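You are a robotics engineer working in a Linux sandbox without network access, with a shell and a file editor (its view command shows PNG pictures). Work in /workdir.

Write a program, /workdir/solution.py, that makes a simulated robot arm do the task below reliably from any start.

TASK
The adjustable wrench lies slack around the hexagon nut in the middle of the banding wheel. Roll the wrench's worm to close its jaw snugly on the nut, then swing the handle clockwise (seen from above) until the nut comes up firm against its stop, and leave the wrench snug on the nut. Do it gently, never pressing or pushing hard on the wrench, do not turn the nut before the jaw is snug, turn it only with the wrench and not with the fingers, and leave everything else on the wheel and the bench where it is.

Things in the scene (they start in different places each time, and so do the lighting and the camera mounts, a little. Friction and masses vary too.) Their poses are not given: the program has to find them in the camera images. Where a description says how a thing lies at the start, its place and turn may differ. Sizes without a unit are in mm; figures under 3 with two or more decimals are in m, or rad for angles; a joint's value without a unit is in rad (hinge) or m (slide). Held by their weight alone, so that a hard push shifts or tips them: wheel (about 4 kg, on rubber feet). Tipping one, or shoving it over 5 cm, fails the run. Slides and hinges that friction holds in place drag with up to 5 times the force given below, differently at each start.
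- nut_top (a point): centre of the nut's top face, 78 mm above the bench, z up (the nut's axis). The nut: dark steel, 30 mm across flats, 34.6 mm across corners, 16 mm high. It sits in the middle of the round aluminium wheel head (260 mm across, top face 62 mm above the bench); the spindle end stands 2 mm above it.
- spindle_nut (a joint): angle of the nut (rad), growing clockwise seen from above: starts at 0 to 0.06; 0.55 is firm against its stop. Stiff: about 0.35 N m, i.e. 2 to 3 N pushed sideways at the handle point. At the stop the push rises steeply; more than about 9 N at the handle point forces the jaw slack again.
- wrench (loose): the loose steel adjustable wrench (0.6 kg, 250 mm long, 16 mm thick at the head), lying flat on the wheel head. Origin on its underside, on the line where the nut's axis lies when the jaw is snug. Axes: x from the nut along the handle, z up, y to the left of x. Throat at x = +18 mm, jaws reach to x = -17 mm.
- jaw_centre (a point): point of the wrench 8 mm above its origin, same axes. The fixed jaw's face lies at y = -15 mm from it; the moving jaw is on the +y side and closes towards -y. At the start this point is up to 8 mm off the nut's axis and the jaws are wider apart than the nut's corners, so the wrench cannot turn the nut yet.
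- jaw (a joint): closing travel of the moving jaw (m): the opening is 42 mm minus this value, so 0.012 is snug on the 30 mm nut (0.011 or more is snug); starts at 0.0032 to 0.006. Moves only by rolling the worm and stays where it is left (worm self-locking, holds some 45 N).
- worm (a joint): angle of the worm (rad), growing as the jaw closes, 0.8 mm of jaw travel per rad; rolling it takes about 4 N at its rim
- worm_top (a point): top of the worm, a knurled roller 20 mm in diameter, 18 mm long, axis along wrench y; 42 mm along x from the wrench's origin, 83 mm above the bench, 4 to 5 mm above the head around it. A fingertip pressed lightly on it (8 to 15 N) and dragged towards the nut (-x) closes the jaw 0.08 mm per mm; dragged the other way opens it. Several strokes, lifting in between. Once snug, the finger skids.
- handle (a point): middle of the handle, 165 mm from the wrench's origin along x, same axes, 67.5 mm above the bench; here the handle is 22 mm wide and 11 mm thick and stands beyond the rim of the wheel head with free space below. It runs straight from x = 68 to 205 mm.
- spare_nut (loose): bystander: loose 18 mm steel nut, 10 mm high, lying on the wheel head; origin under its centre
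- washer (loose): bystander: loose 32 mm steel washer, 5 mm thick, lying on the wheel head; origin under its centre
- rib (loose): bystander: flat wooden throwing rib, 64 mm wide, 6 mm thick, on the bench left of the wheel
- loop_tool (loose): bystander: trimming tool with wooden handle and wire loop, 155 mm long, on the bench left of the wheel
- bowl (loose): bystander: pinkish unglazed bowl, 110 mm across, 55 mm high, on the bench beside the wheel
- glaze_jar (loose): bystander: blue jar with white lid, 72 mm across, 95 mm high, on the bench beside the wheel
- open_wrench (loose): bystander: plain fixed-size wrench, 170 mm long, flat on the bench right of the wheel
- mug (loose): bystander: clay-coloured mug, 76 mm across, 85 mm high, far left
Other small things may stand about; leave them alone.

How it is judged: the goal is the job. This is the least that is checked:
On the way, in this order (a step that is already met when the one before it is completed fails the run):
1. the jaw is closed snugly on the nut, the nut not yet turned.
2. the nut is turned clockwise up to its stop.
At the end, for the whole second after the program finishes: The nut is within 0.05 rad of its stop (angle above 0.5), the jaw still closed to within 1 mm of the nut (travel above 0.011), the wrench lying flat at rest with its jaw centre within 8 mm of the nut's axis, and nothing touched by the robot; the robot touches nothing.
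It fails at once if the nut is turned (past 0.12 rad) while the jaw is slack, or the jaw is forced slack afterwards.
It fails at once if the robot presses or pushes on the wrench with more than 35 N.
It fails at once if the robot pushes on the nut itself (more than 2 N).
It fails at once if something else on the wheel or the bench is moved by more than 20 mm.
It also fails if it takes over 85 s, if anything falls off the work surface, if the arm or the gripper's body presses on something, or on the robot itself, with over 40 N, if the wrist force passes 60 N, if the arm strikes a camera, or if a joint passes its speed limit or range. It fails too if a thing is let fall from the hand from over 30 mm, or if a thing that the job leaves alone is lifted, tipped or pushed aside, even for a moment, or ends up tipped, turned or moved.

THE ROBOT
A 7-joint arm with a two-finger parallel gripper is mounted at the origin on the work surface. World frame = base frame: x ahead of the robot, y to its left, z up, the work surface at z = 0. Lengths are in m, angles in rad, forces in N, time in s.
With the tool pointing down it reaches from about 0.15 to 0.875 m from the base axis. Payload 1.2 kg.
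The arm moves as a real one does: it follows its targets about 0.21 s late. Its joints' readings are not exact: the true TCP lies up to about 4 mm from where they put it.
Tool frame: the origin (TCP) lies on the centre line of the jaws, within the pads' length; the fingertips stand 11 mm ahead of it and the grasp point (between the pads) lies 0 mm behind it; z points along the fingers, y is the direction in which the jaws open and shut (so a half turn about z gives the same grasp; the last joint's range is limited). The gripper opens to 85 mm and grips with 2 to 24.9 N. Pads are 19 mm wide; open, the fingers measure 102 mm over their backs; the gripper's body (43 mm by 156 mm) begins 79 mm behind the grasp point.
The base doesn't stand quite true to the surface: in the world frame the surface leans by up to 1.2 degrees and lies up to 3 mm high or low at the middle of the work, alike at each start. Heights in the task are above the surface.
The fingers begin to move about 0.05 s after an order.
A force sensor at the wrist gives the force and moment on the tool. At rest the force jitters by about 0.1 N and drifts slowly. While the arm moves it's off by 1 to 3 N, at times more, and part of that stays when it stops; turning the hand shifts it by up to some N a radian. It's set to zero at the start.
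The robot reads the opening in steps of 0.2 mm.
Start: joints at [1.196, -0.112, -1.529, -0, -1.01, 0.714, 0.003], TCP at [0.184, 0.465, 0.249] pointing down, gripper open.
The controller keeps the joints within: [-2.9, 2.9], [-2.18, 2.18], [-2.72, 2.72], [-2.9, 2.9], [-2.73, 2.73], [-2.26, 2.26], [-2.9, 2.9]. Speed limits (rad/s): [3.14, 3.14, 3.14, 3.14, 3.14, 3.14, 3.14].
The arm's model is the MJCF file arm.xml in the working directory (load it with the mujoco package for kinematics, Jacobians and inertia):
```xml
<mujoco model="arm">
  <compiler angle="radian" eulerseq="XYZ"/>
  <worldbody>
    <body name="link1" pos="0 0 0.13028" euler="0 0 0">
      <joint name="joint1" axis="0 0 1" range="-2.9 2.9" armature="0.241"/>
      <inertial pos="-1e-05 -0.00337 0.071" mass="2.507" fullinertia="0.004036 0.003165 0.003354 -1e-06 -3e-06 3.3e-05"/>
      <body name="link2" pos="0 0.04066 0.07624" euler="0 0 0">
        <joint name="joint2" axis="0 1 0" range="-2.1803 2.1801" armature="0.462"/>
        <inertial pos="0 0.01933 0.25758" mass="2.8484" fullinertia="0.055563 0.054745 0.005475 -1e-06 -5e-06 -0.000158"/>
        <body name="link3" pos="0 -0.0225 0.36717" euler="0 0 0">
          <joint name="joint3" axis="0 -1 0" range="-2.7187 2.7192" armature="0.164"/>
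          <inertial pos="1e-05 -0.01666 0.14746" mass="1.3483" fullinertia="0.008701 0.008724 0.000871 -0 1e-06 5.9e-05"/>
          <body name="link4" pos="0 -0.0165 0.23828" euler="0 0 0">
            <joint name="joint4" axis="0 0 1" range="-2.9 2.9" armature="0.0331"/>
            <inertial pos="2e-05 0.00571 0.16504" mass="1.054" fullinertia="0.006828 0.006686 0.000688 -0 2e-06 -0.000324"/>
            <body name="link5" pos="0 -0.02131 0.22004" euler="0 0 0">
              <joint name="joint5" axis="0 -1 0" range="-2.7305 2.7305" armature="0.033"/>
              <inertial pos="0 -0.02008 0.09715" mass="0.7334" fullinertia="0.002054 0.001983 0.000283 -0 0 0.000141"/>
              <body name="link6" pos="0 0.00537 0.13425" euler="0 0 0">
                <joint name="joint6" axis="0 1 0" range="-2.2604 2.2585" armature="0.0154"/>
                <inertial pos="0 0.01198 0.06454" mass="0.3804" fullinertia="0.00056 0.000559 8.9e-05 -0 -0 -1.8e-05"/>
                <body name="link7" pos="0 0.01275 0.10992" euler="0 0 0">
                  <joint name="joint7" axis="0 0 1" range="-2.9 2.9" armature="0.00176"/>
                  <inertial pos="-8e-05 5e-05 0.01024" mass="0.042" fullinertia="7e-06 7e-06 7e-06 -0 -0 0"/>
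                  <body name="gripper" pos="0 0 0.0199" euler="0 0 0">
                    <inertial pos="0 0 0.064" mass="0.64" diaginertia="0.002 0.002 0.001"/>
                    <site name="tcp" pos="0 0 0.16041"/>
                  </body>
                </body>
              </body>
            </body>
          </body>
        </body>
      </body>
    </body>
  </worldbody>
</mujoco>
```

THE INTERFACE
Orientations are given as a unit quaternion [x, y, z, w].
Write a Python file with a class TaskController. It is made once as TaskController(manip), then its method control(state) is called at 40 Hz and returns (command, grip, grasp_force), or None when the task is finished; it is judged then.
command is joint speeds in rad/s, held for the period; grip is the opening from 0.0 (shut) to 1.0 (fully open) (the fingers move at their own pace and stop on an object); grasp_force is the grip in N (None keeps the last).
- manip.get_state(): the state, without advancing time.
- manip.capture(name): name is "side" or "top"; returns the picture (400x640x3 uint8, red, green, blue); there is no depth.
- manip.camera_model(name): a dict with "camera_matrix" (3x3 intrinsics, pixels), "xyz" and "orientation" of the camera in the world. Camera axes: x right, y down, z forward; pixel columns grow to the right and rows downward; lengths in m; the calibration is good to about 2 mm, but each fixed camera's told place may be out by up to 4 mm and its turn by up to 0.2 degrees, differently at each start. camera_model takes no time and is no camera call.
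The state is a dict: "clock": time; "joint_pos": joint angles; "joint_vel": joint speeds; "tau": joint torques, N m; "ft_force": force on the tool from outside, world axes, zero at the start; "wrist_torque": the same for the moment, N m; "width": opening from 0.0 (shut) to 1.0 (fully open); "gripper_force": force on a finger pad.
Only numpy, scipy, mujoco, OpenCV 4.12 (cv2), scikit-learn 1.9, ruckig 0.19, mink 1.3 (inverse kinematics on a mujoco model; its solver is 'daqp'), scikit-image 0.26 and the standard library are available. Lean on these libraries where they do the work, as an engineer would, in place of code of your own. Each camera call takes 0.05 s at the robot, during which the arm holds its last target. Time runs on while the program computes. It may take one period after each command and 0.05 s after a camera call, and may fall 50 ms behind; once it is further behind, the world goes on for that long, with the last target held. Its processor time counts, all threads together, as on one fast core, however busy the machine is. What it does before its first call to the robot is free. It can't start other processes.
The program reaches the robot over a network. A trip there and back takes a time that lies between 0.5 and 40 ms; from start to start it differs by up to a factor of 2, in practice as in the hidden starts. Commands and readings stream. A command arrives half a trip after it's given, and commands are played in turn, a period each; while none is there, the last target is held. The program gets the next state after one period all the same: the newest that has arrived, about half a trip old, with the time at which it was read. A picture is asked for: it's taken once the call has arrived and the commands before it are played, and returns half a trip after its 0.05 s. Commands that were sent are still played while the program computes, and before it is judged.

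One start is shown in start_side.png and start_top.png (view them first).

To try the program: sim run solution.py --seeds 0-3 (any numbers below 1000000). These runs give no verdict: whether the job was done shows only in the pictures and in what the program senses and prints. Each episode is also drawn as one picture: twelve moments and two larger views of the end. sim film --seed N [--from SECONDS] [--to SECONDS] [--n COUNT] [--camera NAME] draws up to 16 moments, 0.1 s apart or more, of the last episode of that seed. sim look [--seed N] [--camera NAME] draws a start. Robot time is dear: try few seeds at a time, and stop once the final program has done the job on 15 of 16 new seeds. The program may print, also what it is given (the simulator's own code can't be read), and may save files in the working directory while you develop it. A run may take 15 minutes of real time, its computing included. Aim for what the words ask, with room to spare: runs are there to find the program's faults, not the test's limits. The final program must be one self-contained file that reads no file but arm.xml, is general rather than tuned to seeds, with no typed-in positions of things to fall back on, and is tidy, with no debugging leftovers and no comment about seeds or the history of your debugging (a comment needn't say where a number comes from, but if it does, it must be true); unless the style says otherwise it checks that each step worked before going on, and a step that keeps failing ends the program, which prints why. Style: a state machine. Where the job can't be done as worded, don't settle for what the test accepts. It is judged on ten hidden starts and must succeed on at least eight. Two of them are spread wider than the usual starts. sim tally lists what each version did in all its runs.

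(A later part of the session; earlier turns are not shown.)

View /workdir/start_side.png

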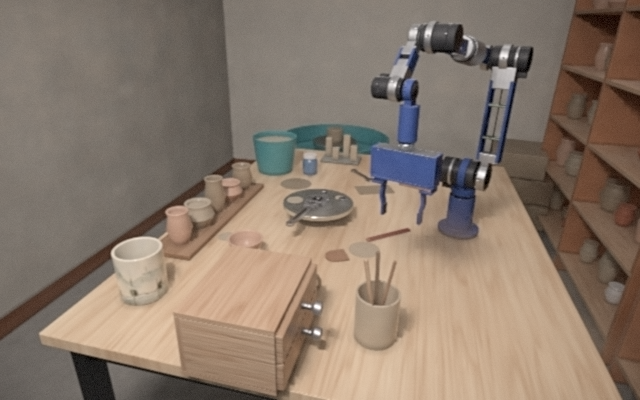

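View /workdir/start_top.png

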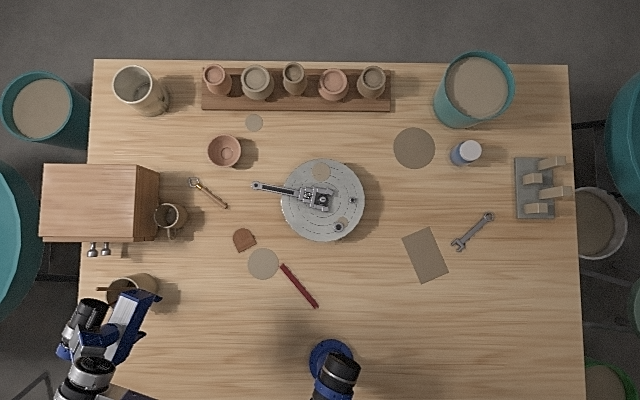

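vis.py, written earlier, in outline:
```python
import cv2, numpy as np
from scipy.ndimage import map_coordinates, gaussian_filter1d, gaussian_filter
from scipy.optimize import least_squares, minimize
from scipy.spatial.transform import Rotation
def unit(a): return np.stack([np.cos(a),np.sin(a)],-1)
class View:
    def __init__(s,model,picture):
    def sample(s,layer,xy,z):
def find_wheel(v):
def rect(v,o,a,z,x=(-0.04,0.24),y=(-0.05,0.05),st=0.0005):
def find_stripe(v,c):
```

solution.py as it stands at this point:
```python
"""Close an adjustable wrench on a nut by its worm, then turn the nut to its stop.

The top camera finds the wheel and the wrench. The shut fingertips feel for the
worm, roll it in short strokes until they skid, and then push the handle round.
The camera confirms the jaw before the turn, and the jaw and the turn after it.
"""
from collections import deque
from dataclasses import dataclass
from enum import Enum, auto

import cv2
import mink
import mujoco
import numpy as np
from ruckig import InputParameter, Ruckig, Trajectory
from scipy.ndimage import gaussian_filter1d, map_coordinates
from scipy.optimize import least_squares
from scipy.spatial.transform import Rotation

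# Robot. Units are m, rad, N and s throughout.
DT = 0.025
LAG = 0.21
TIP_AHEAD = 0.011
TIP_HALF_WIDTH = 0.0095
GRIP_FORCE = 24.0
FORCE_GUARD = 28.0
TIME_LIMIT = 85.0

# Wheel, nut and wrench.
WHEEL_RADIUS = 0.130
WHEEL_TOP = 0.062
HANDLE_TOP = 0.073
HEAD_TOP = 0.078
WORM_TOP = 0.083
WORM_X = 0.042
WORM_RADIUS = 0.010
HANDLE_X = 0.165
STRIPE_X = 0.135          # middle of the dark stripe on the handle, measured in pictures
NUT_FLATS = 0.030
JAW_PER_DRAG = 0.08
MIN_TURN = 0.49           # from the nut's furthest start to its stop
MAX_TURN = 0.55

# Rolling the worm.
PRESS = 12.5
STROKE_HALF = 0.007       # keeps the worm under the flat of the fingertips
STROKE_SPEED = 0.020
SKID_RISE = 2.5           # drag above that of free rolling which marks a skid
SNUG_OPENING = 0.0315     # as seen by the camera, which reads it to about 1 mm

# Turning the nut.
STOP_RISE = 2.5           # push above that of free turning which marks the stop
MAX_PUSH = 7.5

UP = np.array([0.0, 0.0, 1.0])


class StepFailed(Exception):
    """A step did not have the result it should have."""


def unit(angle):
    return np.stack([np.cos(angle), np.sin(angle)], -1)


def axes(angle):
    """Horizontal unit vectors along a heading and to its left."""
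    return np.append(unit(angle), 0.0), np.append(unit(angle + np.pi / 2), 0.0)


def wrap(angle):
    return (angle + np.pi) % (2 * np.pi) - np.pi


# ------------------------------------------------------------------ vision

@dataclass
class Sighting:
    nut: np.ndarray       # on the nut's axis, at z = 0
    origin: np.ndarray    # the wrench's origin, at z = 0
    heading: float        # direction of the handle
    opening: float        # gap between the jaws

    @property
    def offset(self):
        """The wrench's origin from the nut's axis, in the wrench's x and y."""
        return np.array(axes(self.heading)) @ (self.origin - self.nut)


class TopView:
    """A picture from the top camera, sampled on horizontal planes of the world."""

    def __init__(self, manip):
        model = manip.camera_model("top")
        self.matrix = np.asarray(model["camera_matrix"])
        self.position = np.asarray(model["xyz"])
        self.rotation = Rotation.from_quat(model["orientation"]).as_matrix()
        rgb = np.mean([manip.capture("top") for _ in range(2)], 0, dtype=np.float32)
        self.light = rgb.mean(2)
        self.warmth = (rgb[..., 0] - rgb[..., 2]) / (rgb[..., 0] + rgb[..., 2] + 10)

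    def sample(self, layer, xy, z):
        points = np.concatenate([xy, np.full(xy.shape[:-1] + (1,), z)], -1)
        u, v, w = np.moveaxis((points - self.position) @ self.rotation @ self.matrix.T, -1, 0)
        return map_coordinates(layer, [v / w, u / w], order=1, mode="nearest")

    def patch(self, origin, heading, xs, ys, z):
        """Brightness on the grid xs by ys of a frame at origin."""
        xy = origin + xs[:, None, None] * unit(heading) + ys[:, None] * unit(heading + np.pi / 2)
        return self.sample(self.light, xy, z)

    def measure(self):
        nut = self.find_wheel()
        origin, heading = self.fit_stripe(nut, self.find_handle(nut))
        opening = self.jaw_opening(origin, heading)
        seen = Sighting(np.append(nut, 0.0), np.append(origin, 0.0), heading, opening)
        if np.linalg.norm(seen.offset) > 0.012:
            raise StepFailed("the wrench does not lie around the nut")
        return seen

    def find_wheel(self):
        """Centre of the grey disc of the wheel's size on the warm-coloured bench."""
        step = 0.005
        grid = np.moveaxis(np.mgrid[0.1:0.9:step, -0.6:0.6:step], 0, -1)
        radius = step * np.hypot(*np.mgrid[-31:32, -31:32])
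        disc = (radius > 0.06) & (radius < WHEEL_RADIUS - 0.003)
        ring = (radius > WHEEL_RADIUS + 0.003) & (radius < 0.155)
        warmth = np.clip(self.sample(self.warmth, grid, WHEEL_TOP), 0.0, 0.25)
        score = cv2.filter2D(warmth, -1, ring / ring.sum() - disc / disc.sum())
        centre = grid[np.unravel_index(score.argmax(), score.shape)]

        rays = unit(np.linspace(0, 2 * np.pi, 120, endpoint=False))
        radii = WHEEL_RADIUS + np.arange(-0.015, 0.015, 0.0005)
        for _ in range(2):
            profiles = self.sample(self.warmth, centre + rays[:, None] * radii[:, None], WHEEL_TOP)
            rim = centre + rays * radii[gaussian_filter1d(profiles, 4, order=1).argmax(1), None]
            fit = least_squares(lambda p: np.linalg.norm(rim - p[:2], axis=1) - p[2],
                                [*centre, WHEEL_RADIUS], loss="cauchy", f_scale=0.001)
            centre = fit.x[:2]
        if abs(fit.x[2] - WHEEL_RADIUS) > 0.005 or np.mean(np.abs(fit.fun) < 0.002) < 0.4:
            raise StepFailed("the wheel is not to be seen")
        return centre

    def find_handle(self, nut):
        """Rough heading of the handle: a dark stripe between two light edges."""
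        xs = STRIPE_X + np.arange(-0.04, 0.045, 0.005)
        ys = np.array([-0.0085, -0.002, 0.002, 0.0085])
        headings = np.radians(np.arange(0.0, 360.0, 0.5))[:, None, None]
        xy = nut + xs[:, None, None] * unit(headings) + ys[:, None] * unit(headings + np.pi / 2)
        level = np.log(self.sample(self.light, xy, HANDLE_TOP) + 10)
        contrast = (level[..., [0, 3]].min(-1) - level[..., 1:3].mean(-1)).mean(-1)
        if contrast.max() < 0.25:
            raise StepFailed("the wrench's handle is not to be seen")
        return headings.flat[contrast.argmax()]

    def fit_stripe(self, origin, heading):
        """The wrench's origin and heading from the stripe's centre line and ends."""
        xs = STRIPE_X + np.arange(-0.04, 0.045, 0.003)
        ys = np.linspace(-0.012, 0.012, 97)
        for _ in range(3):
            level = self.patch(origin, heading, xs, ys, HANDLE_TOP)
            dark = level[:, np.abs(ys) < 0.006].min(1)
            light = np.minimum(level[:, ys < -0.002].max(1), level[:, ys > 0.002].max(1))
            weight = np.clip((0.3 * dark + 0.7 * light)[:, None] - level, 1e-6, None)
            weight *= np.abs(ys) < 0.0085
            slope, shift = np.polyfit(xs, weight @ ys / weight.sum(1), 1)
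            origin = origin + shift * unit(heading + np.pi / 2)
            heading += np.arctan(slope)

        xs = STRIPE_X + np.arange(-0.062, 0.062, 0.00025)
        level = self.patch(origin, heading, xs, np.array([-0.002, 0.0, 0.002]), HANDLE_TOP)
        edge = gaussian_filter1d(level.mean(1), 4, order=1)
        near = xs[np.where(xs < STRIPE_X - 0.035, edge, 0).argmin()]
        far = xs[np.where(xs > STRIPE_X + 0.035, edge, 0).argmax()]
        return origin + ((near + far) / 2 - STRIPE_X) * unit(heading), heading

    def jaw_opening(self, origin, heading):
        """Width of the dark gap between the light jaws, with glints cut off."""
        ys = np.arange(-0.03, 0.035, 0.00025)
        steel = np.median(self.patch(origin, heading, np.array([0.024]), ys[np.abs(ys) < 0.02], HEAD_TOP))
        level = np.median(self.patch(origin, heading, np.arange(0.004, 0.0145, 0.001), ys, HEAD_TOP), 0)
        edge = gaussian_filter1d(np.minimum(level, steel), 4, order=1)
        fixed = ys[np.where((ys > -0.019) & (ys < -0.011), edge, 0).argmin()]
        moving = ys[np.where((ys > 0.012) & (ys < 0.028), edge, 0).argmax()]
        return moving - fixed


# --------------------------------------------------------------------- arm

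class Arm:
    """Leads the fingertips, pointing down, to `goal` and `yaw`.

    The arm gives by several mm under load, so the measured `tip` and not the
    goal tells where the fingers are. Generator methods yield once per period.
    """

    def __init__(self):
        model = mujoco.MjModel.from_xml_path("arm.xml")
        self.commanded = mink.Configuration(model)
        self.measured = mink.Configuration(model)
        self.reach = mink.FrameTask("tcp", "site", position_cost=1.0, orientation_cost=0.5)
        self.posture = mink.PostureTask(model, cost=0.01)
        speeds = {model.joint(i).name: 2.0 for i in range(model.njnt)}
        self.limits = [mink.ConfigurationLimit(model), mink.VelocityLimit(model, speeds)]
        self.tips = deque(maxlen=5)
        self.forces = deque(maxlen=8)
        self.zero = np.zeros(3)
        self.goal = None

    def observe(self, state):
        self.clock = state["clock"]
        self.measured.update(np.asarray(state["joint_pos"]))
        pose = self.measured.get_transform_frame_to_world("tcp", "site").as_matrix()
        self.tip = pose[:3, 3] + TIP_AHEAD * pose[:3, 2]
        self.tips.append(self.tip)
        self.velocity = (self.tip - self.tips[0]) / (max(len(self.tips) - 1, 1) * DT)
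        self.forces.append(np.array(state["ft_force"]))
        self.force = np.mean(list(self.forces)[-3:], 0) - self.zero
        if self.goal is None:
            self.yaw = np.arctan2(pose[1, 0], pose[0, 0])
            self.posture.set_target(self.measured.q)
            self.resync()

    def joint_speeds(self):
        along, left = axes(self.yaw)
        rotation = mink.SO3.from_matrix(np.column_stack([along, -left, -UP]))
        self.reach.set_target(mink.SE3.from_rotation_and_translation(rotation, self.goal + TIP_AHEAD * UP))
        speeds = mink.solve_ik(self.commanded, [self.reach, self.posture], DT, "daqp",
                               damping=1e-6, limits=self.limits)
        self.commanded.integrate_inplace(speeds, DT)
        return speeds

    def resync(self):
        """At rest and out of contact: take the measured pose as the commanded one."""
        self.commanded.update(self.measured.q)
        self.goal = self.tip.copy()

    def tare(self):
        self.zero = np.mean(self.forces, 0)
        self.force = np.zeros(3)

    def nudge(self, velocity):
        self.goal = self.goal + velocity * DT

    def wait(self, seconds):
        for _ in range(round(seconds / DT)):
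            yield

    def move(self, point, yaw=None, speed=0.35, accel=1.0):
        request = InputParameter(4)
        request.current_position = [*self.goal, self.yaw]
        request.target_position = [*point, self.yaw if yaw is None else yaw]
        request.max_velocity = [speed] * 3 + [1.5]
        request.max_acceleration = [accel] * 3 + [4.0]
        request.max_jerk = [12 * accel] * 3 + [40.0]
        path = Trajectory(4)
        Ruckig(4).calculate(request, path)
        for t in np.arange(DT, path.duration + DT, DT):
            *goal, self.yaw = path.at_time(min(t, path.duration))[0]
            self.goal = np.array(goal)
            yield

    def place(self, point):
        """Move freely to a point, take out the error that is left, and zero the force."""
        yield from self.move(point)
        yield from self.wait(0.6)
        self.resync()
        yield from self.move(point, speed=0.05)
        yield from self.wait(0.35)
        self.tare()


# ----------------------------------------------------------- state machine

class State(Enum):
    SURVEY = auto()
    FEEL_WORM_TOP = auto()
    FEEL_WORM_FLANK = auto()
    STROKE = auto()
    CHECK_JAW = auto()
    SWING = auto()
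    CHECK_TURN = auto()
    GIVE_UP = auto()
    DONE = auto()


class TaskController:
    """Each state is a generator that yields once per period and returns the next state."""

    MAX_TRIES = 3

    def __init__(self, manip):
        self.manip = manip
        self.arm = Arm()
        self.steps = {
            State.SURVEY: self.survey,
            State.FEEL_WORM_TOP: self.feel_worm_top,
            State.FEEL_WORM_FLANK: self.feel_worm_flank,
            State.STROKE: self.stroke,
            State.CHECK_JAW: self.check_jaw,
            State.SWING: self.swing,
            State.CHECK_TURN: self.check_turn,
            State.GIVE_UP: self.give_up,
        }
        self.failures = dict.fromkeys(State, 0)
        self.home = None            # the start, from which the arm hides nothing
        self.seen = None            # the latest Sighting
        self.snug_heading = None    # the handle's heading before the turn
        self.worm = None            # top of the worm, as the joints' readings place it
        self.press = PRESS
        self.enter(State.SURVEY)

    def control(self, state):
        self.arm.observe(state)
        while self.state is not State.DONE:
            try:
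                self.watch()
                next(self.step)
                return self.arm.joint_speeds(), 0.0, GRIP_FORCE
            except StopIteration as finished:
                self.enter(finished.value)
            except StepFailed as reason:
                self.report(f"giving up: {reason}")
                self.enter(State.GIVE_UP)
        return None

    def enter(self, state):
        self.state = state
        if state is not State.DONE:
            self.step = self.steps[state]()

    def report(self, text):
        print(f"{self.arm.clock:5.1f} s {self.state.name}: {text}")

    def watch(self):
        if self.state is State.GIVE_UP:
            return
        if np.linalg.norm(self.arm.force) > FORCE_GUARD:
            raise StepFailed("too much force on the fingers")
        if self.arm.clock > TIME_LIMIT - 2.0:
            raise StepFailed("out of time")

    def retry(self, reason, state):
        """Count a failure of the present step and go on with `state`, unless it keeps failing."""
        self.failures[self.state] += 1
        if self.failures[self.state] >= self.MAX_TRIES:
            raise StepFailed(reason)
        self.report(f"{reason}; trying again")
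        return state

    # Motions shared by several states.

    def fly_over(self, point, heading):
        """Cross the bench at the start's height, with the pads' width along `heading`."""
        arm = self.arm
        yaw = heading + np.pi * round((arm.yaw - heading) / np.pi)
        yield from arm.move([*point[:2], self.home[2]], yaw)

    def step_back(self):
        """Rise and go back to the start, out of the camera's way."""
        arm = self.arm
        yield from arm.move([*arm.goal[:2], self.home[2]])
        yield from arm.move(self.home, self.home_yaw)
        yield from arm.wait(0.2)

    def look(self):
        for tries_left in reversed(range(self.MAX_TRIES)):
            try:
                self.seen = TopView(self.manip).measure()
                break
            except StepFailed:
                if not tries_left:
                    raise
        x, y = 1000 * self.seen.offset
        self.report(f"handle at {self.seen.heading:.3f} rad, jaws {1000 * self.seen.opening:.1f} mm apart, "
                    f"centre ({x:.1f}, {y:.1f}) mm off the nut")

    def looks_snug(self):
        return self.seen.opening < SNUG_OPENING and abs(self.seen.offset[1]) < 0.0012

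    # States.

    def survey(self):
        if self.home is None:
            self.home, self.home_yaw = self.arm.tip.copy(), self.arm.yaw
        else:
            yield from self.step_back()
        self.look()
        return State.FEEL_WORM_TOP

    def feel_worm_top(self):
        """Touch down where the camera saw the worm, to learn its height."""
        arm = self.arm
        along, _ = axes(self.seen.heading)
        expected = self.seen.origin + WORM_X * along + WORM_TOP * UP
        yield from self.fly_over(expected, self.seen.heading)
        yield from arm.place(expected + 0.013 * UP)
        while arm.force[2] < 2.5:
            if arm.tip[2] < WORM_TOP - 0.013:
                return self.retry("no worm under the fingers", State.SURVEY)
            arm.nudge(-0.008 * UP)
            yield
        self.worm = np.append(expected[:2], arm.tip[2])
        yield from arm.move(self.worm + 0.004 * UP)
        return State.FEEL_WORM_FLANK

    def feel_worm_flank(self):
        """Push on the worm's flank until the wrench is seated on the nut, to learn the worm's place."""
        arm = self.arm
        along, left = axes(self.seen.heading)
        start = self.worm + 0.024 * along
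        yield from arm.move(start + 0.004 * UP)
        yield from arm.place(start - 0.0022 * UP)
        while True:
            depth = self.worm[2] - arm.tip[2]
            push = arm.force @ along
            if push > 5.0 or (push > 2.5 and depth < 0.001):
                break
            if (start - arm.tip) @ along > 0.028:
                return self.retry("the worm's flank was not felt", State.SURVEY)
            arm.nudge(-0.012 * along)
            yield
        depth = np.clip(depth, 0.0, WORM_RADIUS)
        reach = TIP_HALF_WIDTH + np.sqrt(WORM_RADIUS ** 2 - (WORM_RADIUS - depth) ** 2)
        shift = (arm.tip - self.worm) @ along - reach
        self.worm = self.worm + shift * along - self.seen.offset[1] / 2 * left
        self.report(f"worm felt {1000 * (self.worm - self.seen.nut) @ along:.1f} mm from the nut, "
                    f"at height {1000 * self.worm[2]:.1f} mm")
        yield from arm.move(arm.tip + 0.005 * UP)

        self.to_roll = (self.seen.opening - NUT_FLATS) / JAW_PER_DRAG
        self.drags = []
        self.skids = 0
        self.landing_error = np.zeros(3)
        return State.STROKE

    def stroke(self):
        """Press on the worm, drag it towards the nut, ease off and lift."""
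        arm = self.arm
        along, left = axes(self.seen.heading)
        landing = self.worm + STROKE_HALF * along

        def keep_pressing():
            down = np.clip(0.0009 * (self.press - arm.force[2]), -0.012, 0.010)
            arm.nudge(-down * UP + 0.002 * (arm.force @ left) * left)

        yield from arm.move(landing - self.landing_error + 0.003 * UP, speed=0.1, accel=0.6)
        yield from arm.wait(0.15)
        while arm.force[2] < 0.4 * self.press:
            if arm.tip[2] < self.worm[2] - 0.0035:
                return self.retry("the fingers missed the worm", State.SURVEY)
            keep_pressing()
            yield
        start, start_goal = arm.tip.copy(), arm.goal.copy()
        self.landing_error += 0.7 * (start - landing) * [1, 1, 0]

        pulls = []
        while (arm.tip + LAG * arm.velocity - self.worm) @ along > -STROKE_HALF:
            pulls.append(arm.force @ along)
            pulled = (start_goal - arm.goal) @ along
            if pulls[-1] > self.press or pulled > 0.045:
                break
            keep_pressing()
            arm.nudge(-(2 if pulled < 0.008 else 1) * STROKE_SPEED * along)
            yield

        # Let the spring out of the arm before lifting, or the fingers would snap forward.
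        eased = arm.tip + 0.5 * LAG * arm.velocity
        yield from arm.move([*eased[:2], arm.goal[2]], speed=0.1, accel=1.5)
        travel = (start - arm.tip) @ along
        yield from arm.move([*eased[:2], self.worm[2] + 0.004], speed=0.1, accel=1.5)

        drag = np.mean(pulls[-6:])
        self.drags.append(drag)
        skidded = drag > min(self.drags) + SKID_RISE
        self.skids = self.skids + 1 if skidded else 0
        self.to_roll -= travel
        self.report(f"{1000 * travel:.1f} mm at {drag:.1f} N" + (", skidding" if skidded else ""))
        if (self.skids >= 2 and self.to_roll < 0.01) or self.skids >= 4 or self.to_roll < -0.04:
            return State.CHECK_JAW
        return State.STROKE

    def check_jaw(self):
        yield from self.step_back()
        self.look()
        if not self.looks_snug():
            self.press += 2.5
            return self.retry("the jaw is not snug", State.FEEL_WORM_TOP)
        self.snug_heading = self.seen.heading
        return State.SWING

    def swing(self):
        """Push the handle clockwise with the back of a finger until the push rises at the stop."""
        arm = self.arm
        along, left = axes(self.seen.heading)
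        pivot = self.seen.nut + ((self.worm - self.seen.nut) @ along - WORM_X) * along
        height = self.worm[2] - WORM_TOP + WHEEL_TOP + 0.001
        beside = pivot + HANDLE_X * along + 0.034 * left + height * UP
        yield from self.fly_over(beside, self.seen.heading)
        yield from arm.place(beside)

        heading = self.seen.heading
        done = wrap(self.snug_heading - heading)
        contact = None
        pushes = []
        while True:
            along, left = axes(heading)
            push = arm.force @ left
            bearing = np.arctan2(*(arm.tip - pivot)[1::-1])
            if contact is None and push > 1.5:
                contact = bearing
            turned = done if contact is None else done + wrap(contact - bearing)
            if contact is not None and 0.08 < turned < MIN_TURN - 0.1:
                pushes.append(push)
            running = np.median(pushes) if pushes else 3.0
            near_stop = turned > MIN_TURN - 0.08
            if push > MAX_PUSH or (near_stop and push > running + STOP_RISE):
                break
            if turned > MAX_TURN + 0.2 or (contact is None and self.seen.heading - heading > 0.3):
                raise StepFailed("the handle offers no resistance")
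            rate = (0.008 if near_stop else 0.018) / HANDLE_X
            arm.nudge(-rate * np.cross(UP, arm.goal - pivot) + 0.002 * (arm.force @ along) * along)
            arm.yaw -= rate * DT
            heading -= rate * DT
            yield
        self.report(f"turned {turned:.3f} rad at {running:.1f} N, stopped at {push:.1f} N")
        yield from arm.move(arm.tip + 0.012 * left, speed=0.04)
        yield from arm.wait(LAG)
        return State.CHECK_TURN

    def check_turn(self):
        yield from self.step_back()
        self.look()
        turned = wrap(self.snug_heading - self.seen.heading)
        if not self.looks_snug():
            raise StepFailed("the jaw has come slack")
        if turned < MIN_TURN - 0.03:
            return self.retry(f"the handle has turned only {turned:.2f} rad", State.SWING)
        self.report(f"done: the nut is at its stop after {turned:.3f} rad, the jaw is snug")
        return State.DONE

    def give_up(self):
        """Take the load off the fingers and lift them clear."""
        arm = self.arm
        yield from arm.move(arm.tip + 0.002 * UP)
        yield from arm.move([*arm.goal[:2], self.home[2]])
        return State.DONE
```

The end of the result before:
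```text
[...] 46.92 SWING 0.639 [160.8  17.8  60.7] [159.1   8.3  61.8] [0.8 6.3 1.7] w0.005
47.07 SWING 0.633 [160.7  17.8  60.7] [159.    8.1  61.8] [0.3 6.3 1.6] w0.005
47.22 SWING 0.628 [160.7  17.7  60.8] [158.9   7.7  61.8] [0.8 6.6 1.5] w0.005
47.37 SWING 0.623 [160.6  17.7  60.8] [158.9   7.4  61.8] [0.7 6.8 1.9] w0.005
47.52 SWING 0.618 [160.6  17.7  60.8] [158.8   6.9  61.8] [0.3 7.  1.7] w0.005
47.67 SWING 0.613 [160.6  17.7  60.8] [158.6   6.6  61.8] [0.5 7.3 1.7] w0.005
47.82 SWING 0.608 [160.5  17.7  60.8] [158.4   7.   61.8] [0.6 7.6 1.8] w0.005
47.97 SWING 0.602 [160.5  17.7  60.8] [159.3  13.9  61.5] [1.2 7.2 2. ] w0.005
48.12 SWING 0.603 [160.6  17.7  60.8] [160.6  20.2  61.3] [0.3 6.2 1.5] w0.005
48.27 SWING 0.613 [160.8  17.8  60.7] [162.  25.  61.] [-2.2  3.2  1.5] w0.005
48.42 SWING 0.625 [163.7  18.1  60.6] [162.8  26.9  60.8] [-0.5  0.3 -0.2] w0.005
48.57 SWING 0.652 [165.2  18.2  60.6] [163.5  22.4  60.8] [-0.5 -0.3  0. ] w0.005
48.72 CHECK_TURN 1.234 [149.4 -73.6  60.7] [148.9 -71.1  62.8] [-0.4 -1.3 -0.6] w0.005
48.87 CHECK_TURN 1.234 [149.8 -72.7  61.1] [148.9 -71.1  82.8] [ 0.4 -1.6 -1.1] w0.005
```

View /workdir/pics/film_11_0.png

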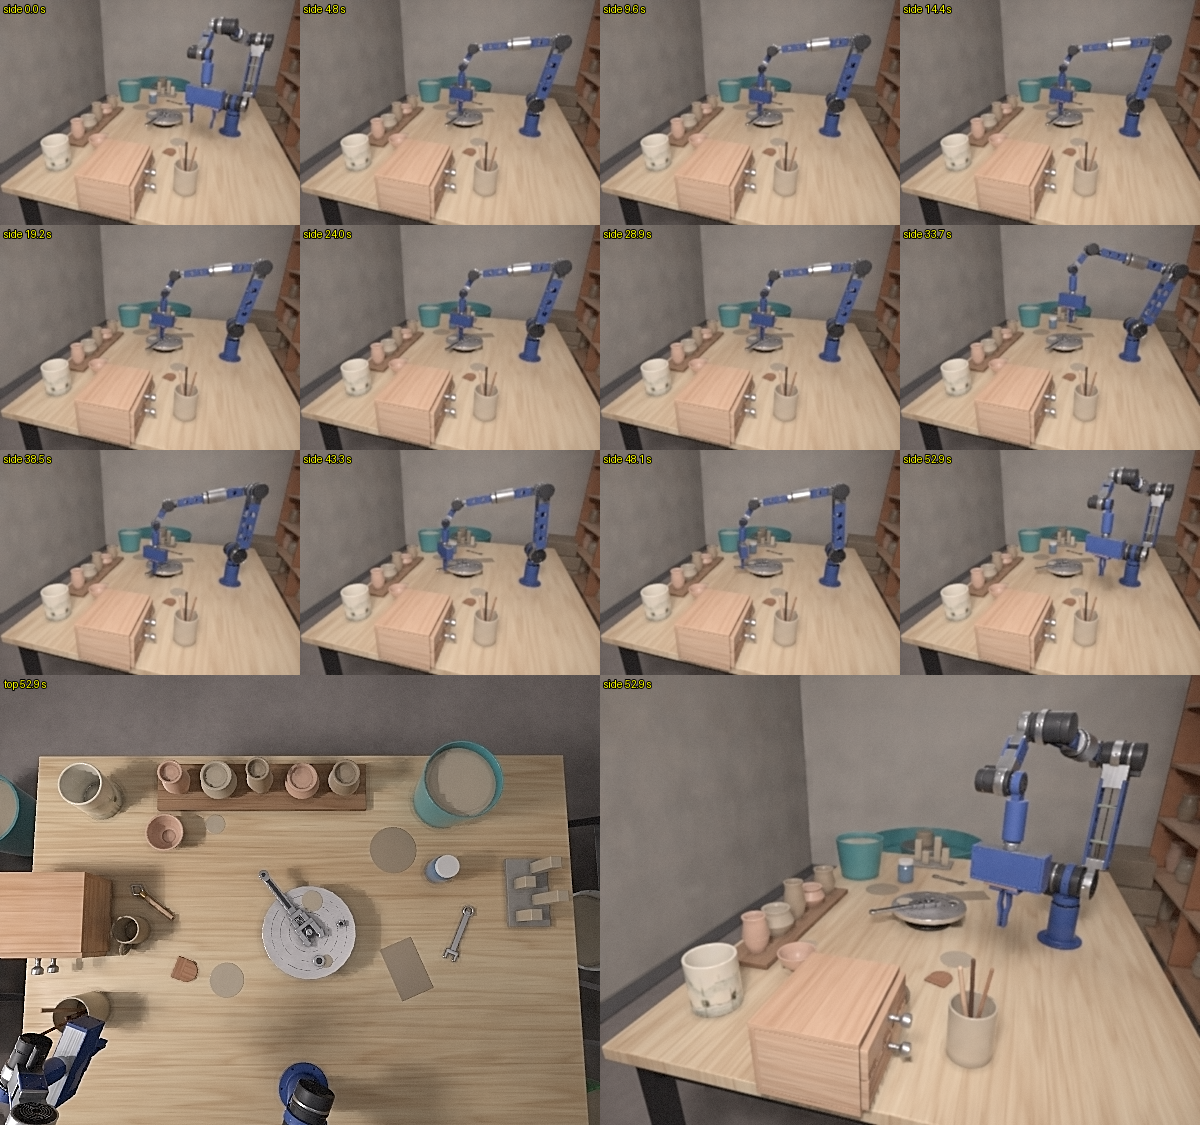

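```bash
cd /workdir; python - <<'E'
s=open('solution.py').read()
def rep(a,b):
    global s
    assert s.count(a)==1,a
    s=s.replace(a,b)
rep('''        yield from arm.place(expected + 0.013 * UP)
''','''        yield from arm.place(expected + 0.025 * UP)
        yield from arm.move(expected + 0.012 * UP, speed=0.04)
''')
a=s.index('    def feel_worm_flank'); b=s.index('        self.worm = self.worm + shift')
s=s[:a]+'''    def feel_worm_flank(self):
        """Push on the worm's flank, which seats the wrench on the nut, until the fingers ride up.

        Their leading edge is then over the worm's axis.
        """
        arm = self.arm
        along, left = axes(self.seen.heading)
        start = self.worm + 0.024 * along
        level = self.worm[2] - 0.0018
        yield from arm.move(start + 0.004 * UP)
        yield from arm.place(np.append(start[:2], level))
        while True:
            push = arm.force @ along
            if push > 9.0 or (arm.force[2] > 4.0 and arm.tip[2] > self.worm[2] - 0.0009):
                break
            if (start - arm.tip) @ along > 0.032:
                return self.retry("the worm's flank was not felt", State.SURVEY)
            climb = 2.0 * (level - arm.tip[2]) if push < 2.0 else 0.0
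            arm.nudge(-0.012 * along + climb * UP)
            yield
        shift = (arm.tip - self.worm) @ along - TIP_HALF_WIDTH
'''+s[b:]
rep("WORM_RADIUS = 0.010\n","")
rep("        yield from arm.move(arm.tip + 0.005 * UP)\n","        yield from arm.move(arm.tip + 0.006 * UP)\n")
rep('''        while (arm.tip + LAG * arm.velocity - self.worm) @ along > -STROKE_HALF:
            pulls.append(arm.force @ along)
            pulled = (start_goal - arm.goal) @ along
            if pulls[-1] > self.press or pulled > 0.045:
                break
''','''        skid_drag = min(self.drags, default=np.inf) + SKID_RISE
        while True:
            pulls.append(arm.force @ along)
            pulled = (start_goal - arm.goal) @ along
            coming_to = (arm.tip + 1.3 * LAG * arm.velocity - self.worm) @ along
            end = 0.0 if min(pulls[-6:]) > skid_drag else -STROKE_HALF
            if coming_to < end or pulls[-1] > self.press or pulled > 0.045:
                break
''')
rep("self.worm[2] + 0.004], speed","self.worm[2] + 0.006], speed")
rep("skidded = drag > min(self.drags) + SKID_RISE","skidded = drag > skid_drag")
rep("0.034 * left","0.042 * left")
rep('''            if contact is not None and 0.08 < turned < MIN_TURN - 0.1:
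                pushes.append(push)
            running = np.median(pushes) if pushes else 3.0
            near_stop = turned > MIN_TURN - 0.08
            if push > MAX_PUSH or (near_stop and push > running + STOP_RISE):
''','''            pushes.append((turned, push))
            earlier = [force for angle, force in pushes if 0.03 < turned - angle < 0.12]
            running = np.median(earlier) if earlier else np.inf
            if push > MAX_PUSH or (turned > MIN_TURN and push > running + STOP_RISE):
''')
rep("rate = (0.008 if near_stop else 0.018)","rate = (0.010 if turned > MIN_TURN - 0.08 else 0.016)")
rep("STOP_RISE = 2.5 ","STOP_RISE = 1.7 ")
open('solution.py','w').write(s)
E
cat > sw.py <<'E'
import pickle,numpy as np,cv2,sys
ims=[]
for fn in sys.argv[1:]:
    log,pics,info=pickle.load(open('logs/%03d.pkl'%int(fn),'rb')); c=np.r_[info['c'],0]
    a=info['a']; ex=np.array([np.cos(a),np.sin(a),0]); ey=np.array([-ex[1],ex[0],0])
    im=np.full((260,500,3),255,np.uint8); Y=lambda v:220-v*22; X=lambda x:20+x*560
    for v in range(-1,10): cv2.line(im,(0,Y(v)),(500,Y(v)),(225,)*3); cv2.putText(im,str(v),(0,Y(v)),0,0.35,(0,0,0))
    for v in np.arange(0,0.9,.1): cv2.line(im,(int(X(v)),0),(int(X(v)),260),(225,)*3); cv2.putText(im,'%.1f'%v,(int(X(v)),258),0,0.35,(0,0,0))
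    L=[l for l in log if l['tag']=='SWING' and l['tip'][2]<0.075]
    if L:
        b=np.array([np.arctan2(*(l['tip']-c)[1::-1]) for l in L]); f=np.array([l['f'] for l in L]); h=b-0.2
        for y,col in ((f[:,0]*np.cos(h)+f[:,1]*np.sin(h),(255,0,0)),(-f[:,0]*np.sin(h)+f[:,1]*np.cos(h),(0,0,255)),(f[:,2],(0,140,0))): cv2.polylines(im,[np.int32(np.c_[X(b[0]-b),Y(y)]*8)],False,col,1,cv2.LINE_AA,3)
    cv2.putText(im,fn,(20,12),0,0.4,(0,0,0))
    row=[im]
    L=[l for l in log if l['tag'].startswith('drag') or 'FLANK' in l['tag']]; w=L[-1]['worm']
    for k in range(2):
        im=np.full((260,500,3),255,np.uint8); X=lambda x:200+x*12; Y=(lambda v:100-v*30) if k==0 else (lambda v:220-v*12)
        for v in (range(-5,4) if k==0 else range(-2,18,2)): cv2.line(im,(0,Y(v)),(500,Y(v)),(225,)*3); cv2.putText(im,str(v),(0,Y(v)),0,0.35,(0,0,0))
        for v in range(-15,25,5): cv2.line(im,(X(v),0),(X(v),260),(225,)*3); cv2.putText(im,str(v),(X(v),258),0,0.35,(0,0,0))
        p=np.array([l['tip']-w for l in L])*1e3; f=np.array([l['f'] for l in L])
        for y,col in ([(p[:,2],(0,0,0))] if k==0 else [(f@ex,(255,0,0)),(f@ey,(0,0,255)),(f[:,2],(0,140,0))]): cv2.polylines(im,[np.int32(np.c_[X(p@ex),Y(y)]*8)],False,col,1,cv2.LINE_AA,3)
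        row.append(im)
    ims.append(np.hstack(row))
cv2.imwrite('z.png',np.vstack(ims))
E
cat solution.py devtail.txt > dev.py; sim run dev.py --seeds 1-4; python sw.py 1 2 3 4
```

View /workdir/z.png

```text
seed 1: ran (57.09 s, 0.08 s of it while the program computed)
  peaks (forces smoothed over 0.04 s; joint_speed as a share of its limit): {'wrist_N': 19.85, 'joint_speed': 0.61}
  printed:
      0.0 s SURVEY: handle at 2.015 rad, jaws 37.8 mm apart, centre (2.4, -3.5) mm off the nut
     10.6 s FEEL_WORM_FLANK: worm felt 36.6 mm from the nut, at height 81.1 mm
     13.7 s STROKE: 13.8 mm at 5.6 N
     16.5 s STROKE: 12.8 mm at 5.9 N
     19.2 s STROKE: 12.4 mm at 5.9 N
     22.0 s STROKE: 12.3 mm at 6.3 N
     24.7 s STROKE: 12.6 mm at 6.9 N
     27.4 s STROKE: 12.1 mm at 6.5 N
     30.2 s STROKE: 11.4 mm at 6.6 N
     33.0 s STROKE: 11.6 mm at 6.8 N
     35.8 s STROKE: 5.6 mm at 9.1 N, skidding
     38.6 s STROKE: 5.1 mm at 11.8 N, skidding
     41.1 s CHECK_JAW: handle at 1.994 rad, jaws 29.3 mm apart, centre (-0.9, -0.1) mm off the nut
     52.5 s SWING: turned 0.539 rad at 4.4 N, stopped at 6.2 N
     55.5 s CHECK_TURN: handle at 1.469 rad, jaws 28.5 mm apart, centre (-0.9, 0.1) mm off the nut
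     55.5 s CHECK_TURN: done: the nut is at its stop after 0.525 rad, the jaw is snug
    logs/001.pkl
seed 2: ran (58.35 s, 0.09 s of it while the program computed)
  peaks (forces smoothed over 0.04 s; joint_speed as a share of its limit): {'wrist_N': 15.72, 'joint_speed': 0.34}
  printed:
      0.0 s SURVEY: handle at 1.144 rad, jaws 36.3 mm apart, centre (4.1, -2.0) mm off the nut
     10.6 s FEEL_WORM_FLANK: worm felt 42.2 mm from the nut, at height 80.4 mm
     14.1 s STROKE: 14.1 mm at 5.4 N
     17.3 s STROKE: 12.3 mm at 5.3 N
     20.5 s STROKE: 12.4 mm at 5.3 N
     23.7 s STROKE: 12.7 mm at 5.9 N
     26.9 s STROKE: 12.2 mm at 6.0 N
     30.1 s STROKE: 12.3 mm at 6.2 N
     33.3 s STROKE: 5.8 mm at 8.5 N, skidding
     36.5 s STROKE: 6.4 mm at 9.7 N, skidding
     39.3 s CHECK_JAW: handle at 1.166 rad, jaws 29.8 mm apart, centre (-0.9, 0.3) mm off the nut
     52.7 s SWING: turned 0.602 rad at 6.4 N, stopped at 7.6 N
     56.8 s CHECK_TURN: handle at 0.624 rad, jaws 28.3 mm apart, centre (-0.4, -0.3) mm off the nut
     56.8 s CHECK_TURN: done: the nut is at its stop after 0.542 rad, the jaw is snug
    logs/002.pkl
seed 3: ran (59.94 s)
  peaks (forces smoothed over 0.04 s; joint_speed as a share of its limit): {'wrist_N': 17.53, 'joint_speed': 0.37}
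  printed:
      0.0 s SURVEY: handle at 1.418 rad, jaws 38.3 mm apart, centre (1.7, -3.0) mm off the nut
     10.0 s FEEL_WORM_FLANK: worm felt 46.1 mm from the nut, at height 81.8 mm
     13.2 s STROKE: 13.5 mm at 5.9 N
     16.1 s STROKE: 12.3 mm at 5.9 N
     18.9 s STROKE: 12.2 mm at 5.8 N
     21.8 s STROKE: 11.8 mm at 6.1 N
     24.7 s STROKE: 12.0 mm at 6.7 N
     27.7 s STROKE: 12.1 mm at 6.5 N
     30.6 s STROKE: 12.0 mm at 6.5 N
     33.6 s STROKE: 12.4 mm at 6.4 N
     36.6 s STROKE: 6.2 mm at 9.0 N, skidding
     39.7 s STROKE: 7.1 mm at 11.7 N, skidding
     42.8 s CHECK_JAW: handle at 1.412 rad, jaws 31.0 mm apart, centre (-0.2, -0.3) mm off the nut
     54.5 s SWING: turned 0.541 rad at 3.1 N, stopped at 4.9 N
     58.1 s CHECK_TURN: handle at 0.884 rad, jaws 30.0 mm apart, centre (-0.4, 1.3) mm off the nut
     58.1 s CHECK_TURN: giving up: the jaw has come slack
    logs/003.pkl
seed 4: ran (70.73 s, 0.08 s of it while the program computed)
  peaks (forces smoothed over 0.04 s; joint_speed as a share of its limit): {'wrist_N': 18.06, 'joint_speed': 0.32}
  printed:
      0.0 s SURVEY: handle at 1.226 rad, jaws 37.0 mm apart, centre (4.2, -2.8) mm off the nut
     10.4 s FEEL_WORM_FLANK: worm felt 40.9 mm from the nut, at height 81.2 mm
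     13.7 s STROKE: 14.7 mm at 5.2 N
     16.7 s STROKE: 13.0 mm at 4.7 N
     19.6 s STROKE: 11.2 mm at 5.4 N
     22.7 s STROKE: 13.3 mm at 6.3 N
     25.6 s STROKE: 11.7 mm at 5.5 N
     28.6 s STROKE: 12.4 mm at 6.0 N
     31.8 s STROKE: 12.6 mm at 7.7 N, skidding
     34.6 s STROKE: 6.9 mm at 9.0 N, skidding
     37.2 s CHECK_JAW: handle at 1.212 rad, jaws 30.5 mm apart, centre (-1.6, -0.2) mm off the nut
     45.0 s SWING: turned 0.239 rad at 6.8 N, stopped at 7.6 N
     48.2 s CHECK_TURN: handle at 1.011 rad, jaws 30.0 mm apart, centre (-1.0, 0.5) mm off the nut
     48.2 s CHECK_TURN: the handle has turned only 0.20 rad; trying again
     54.7 s SWING: turned 0.321 rad at 0.5 N, stopped at 7.6 N
     58.0 s CHECK_TURN: handle at 0.932 rad, jaws 30.3 mm apart, centre (-1.0, 0.2) mm off the nut
     58.0 s CHECK_TURN: the handle has turned only 0.28 rad; trying again
     65.4 s SWING: turned 0.467 rad at 6.7 N, stopped at 7.8 N
     68.8 s CHECK_TURN: handle at 0.790 rad, jaws 29.8 mm apart, centre (-0.9, -0.1) mm off the nut
     68.8 s CHECK_TURN: giving up: the handle has turned only 0.42 rad
    logs/004.pkl
seed 1 drawn, picture: /workdir/pics/film_15_1.png
seed 2 drawn, picture: /workdir/pics/film_15_2.png
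seed 3 drawn, picture: /workdir/pics/film_15_3.png
seed 4 drawn, picture: /workdir/pics/film_15_4.png
4 run
```

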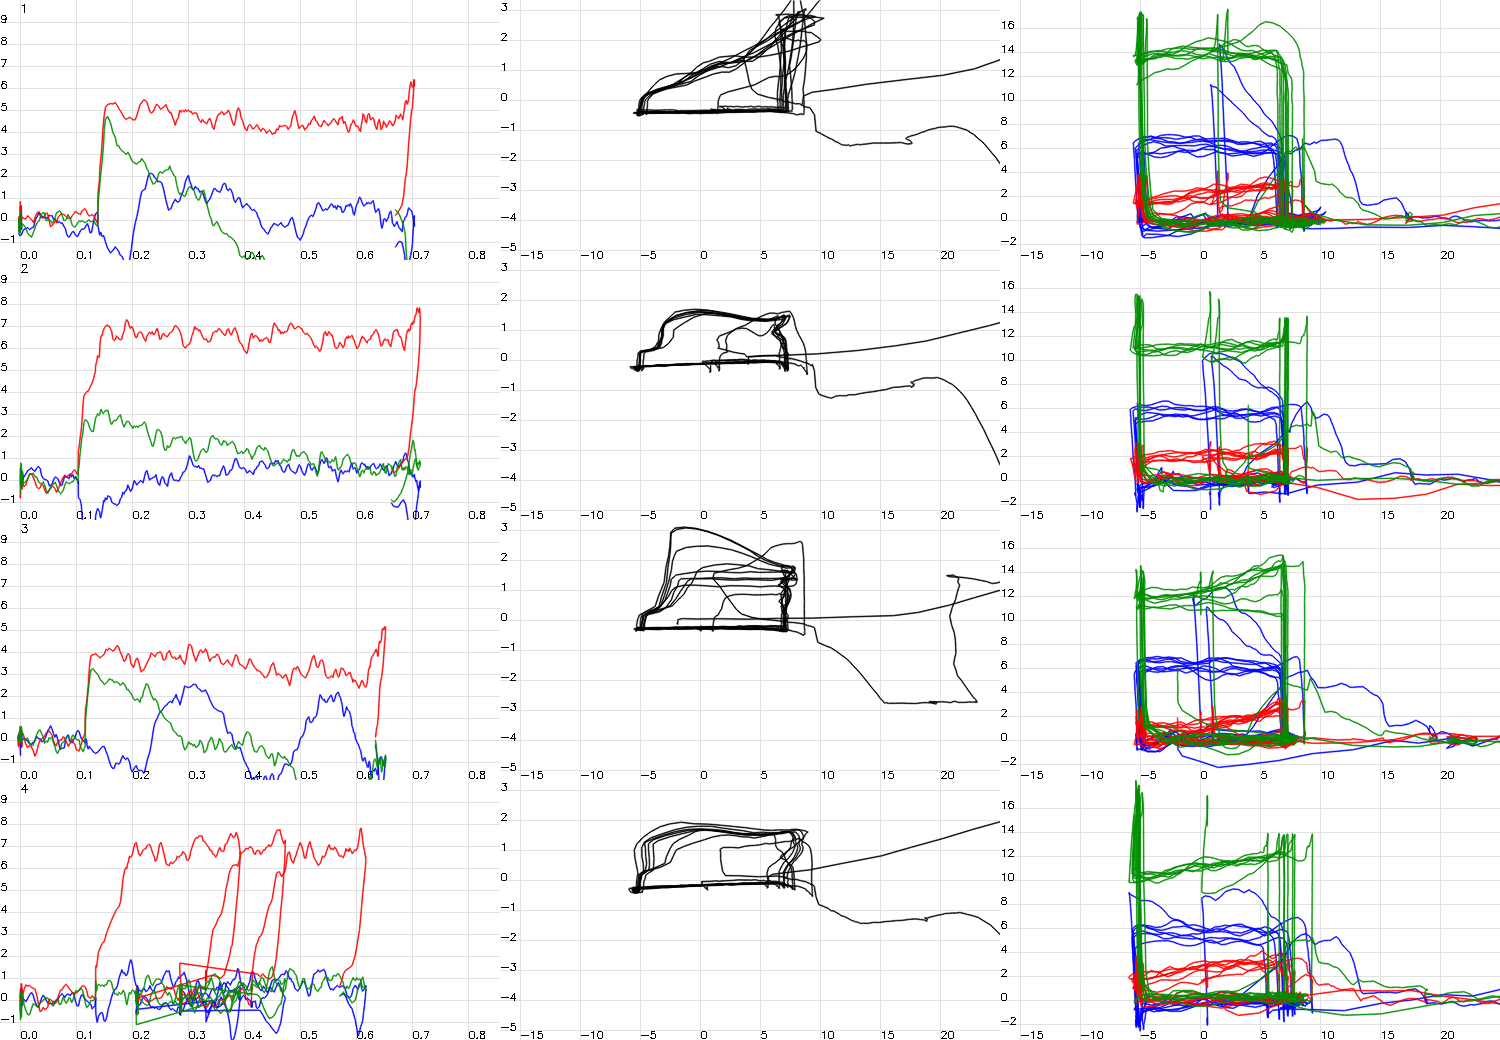

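```bash
cd /workdir; cat > pics.py <<'E'
import pickle,sys
from vis import *
R=[]
for fn in sys.argv[1:]:
    log,pics,info=pickle.load(open('logs/%03d.pkl'%int(fn),'rb')); row=[]
    for p in (pics[0],pics[1],pics[-1]):
        v=View(*p); cc,*_=find_wheel(v); o,aa,*_=find_stripe(v,cc)
        row.append(rect(v,o,aa,0.075,x=(-0.035,0.225),y=(-.04,.04))[...,::-1].clip(0,255).astype(np.uint8))
    R.append(np.hstack(row))
cv2.imwrite('z2.png',np.vstack(R))
E
python pics.py 1 2 3 4; python - <<'E'
import pickle,numpy as np
from scipy.ndimage import uniform_filter1d as U, median_filter as M
for n in range(5):
    log,pics,info=pickle.load(open('logs/%03d.pkl'%n,'rb')); c=np.r_[info['c'],0]
    L=[l for l in log if l['tag']=='SWING' and l['tip'][2]<0.075]
    b=np.array([np.arctan2(*(l['tip']-c)[1::-1]) for l in L]); f=np.array([l['ft_force'] for l in L]); h=b-0.2
    p=-f[:,0]*np.sin(h)+f[:,1]*np.cos(h); I=(b[0]-b>0.25)&(b[0]-b<0.58)
    print(n,[np.std((U(p,k)-M(p,41))[I]).round(2) for k in(1,3,8,12)], 'Fz',f[:,2].min().round(1),f[:,2].max().round(1))
E
```

View /workdir/z2.png

```text
0 [np.float64(0.28), np.float64(0.23), np.float64(0.17), np.float64(0.13)] Fz -1.1 2.7
1 [np.float64(0.31), np.float64(0.24), np.float64(0.17), np.float64(0.14)] Fz -3.4 5.0
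2 [np.float64(0.32), np.float64(0.28), np.float64(0.22), np.float64(0.17)] Fz -1.0 3.4
3 [np.float64(0.3), np.float64(0.24), np.float64(0.16), np.float64(0.13)] Fz -3.5 2.9
4 [np.float64(0.4), np.float64(0.36), np.float64(0.31), np.float64(0.3)] Fz -1.1 1.4
```

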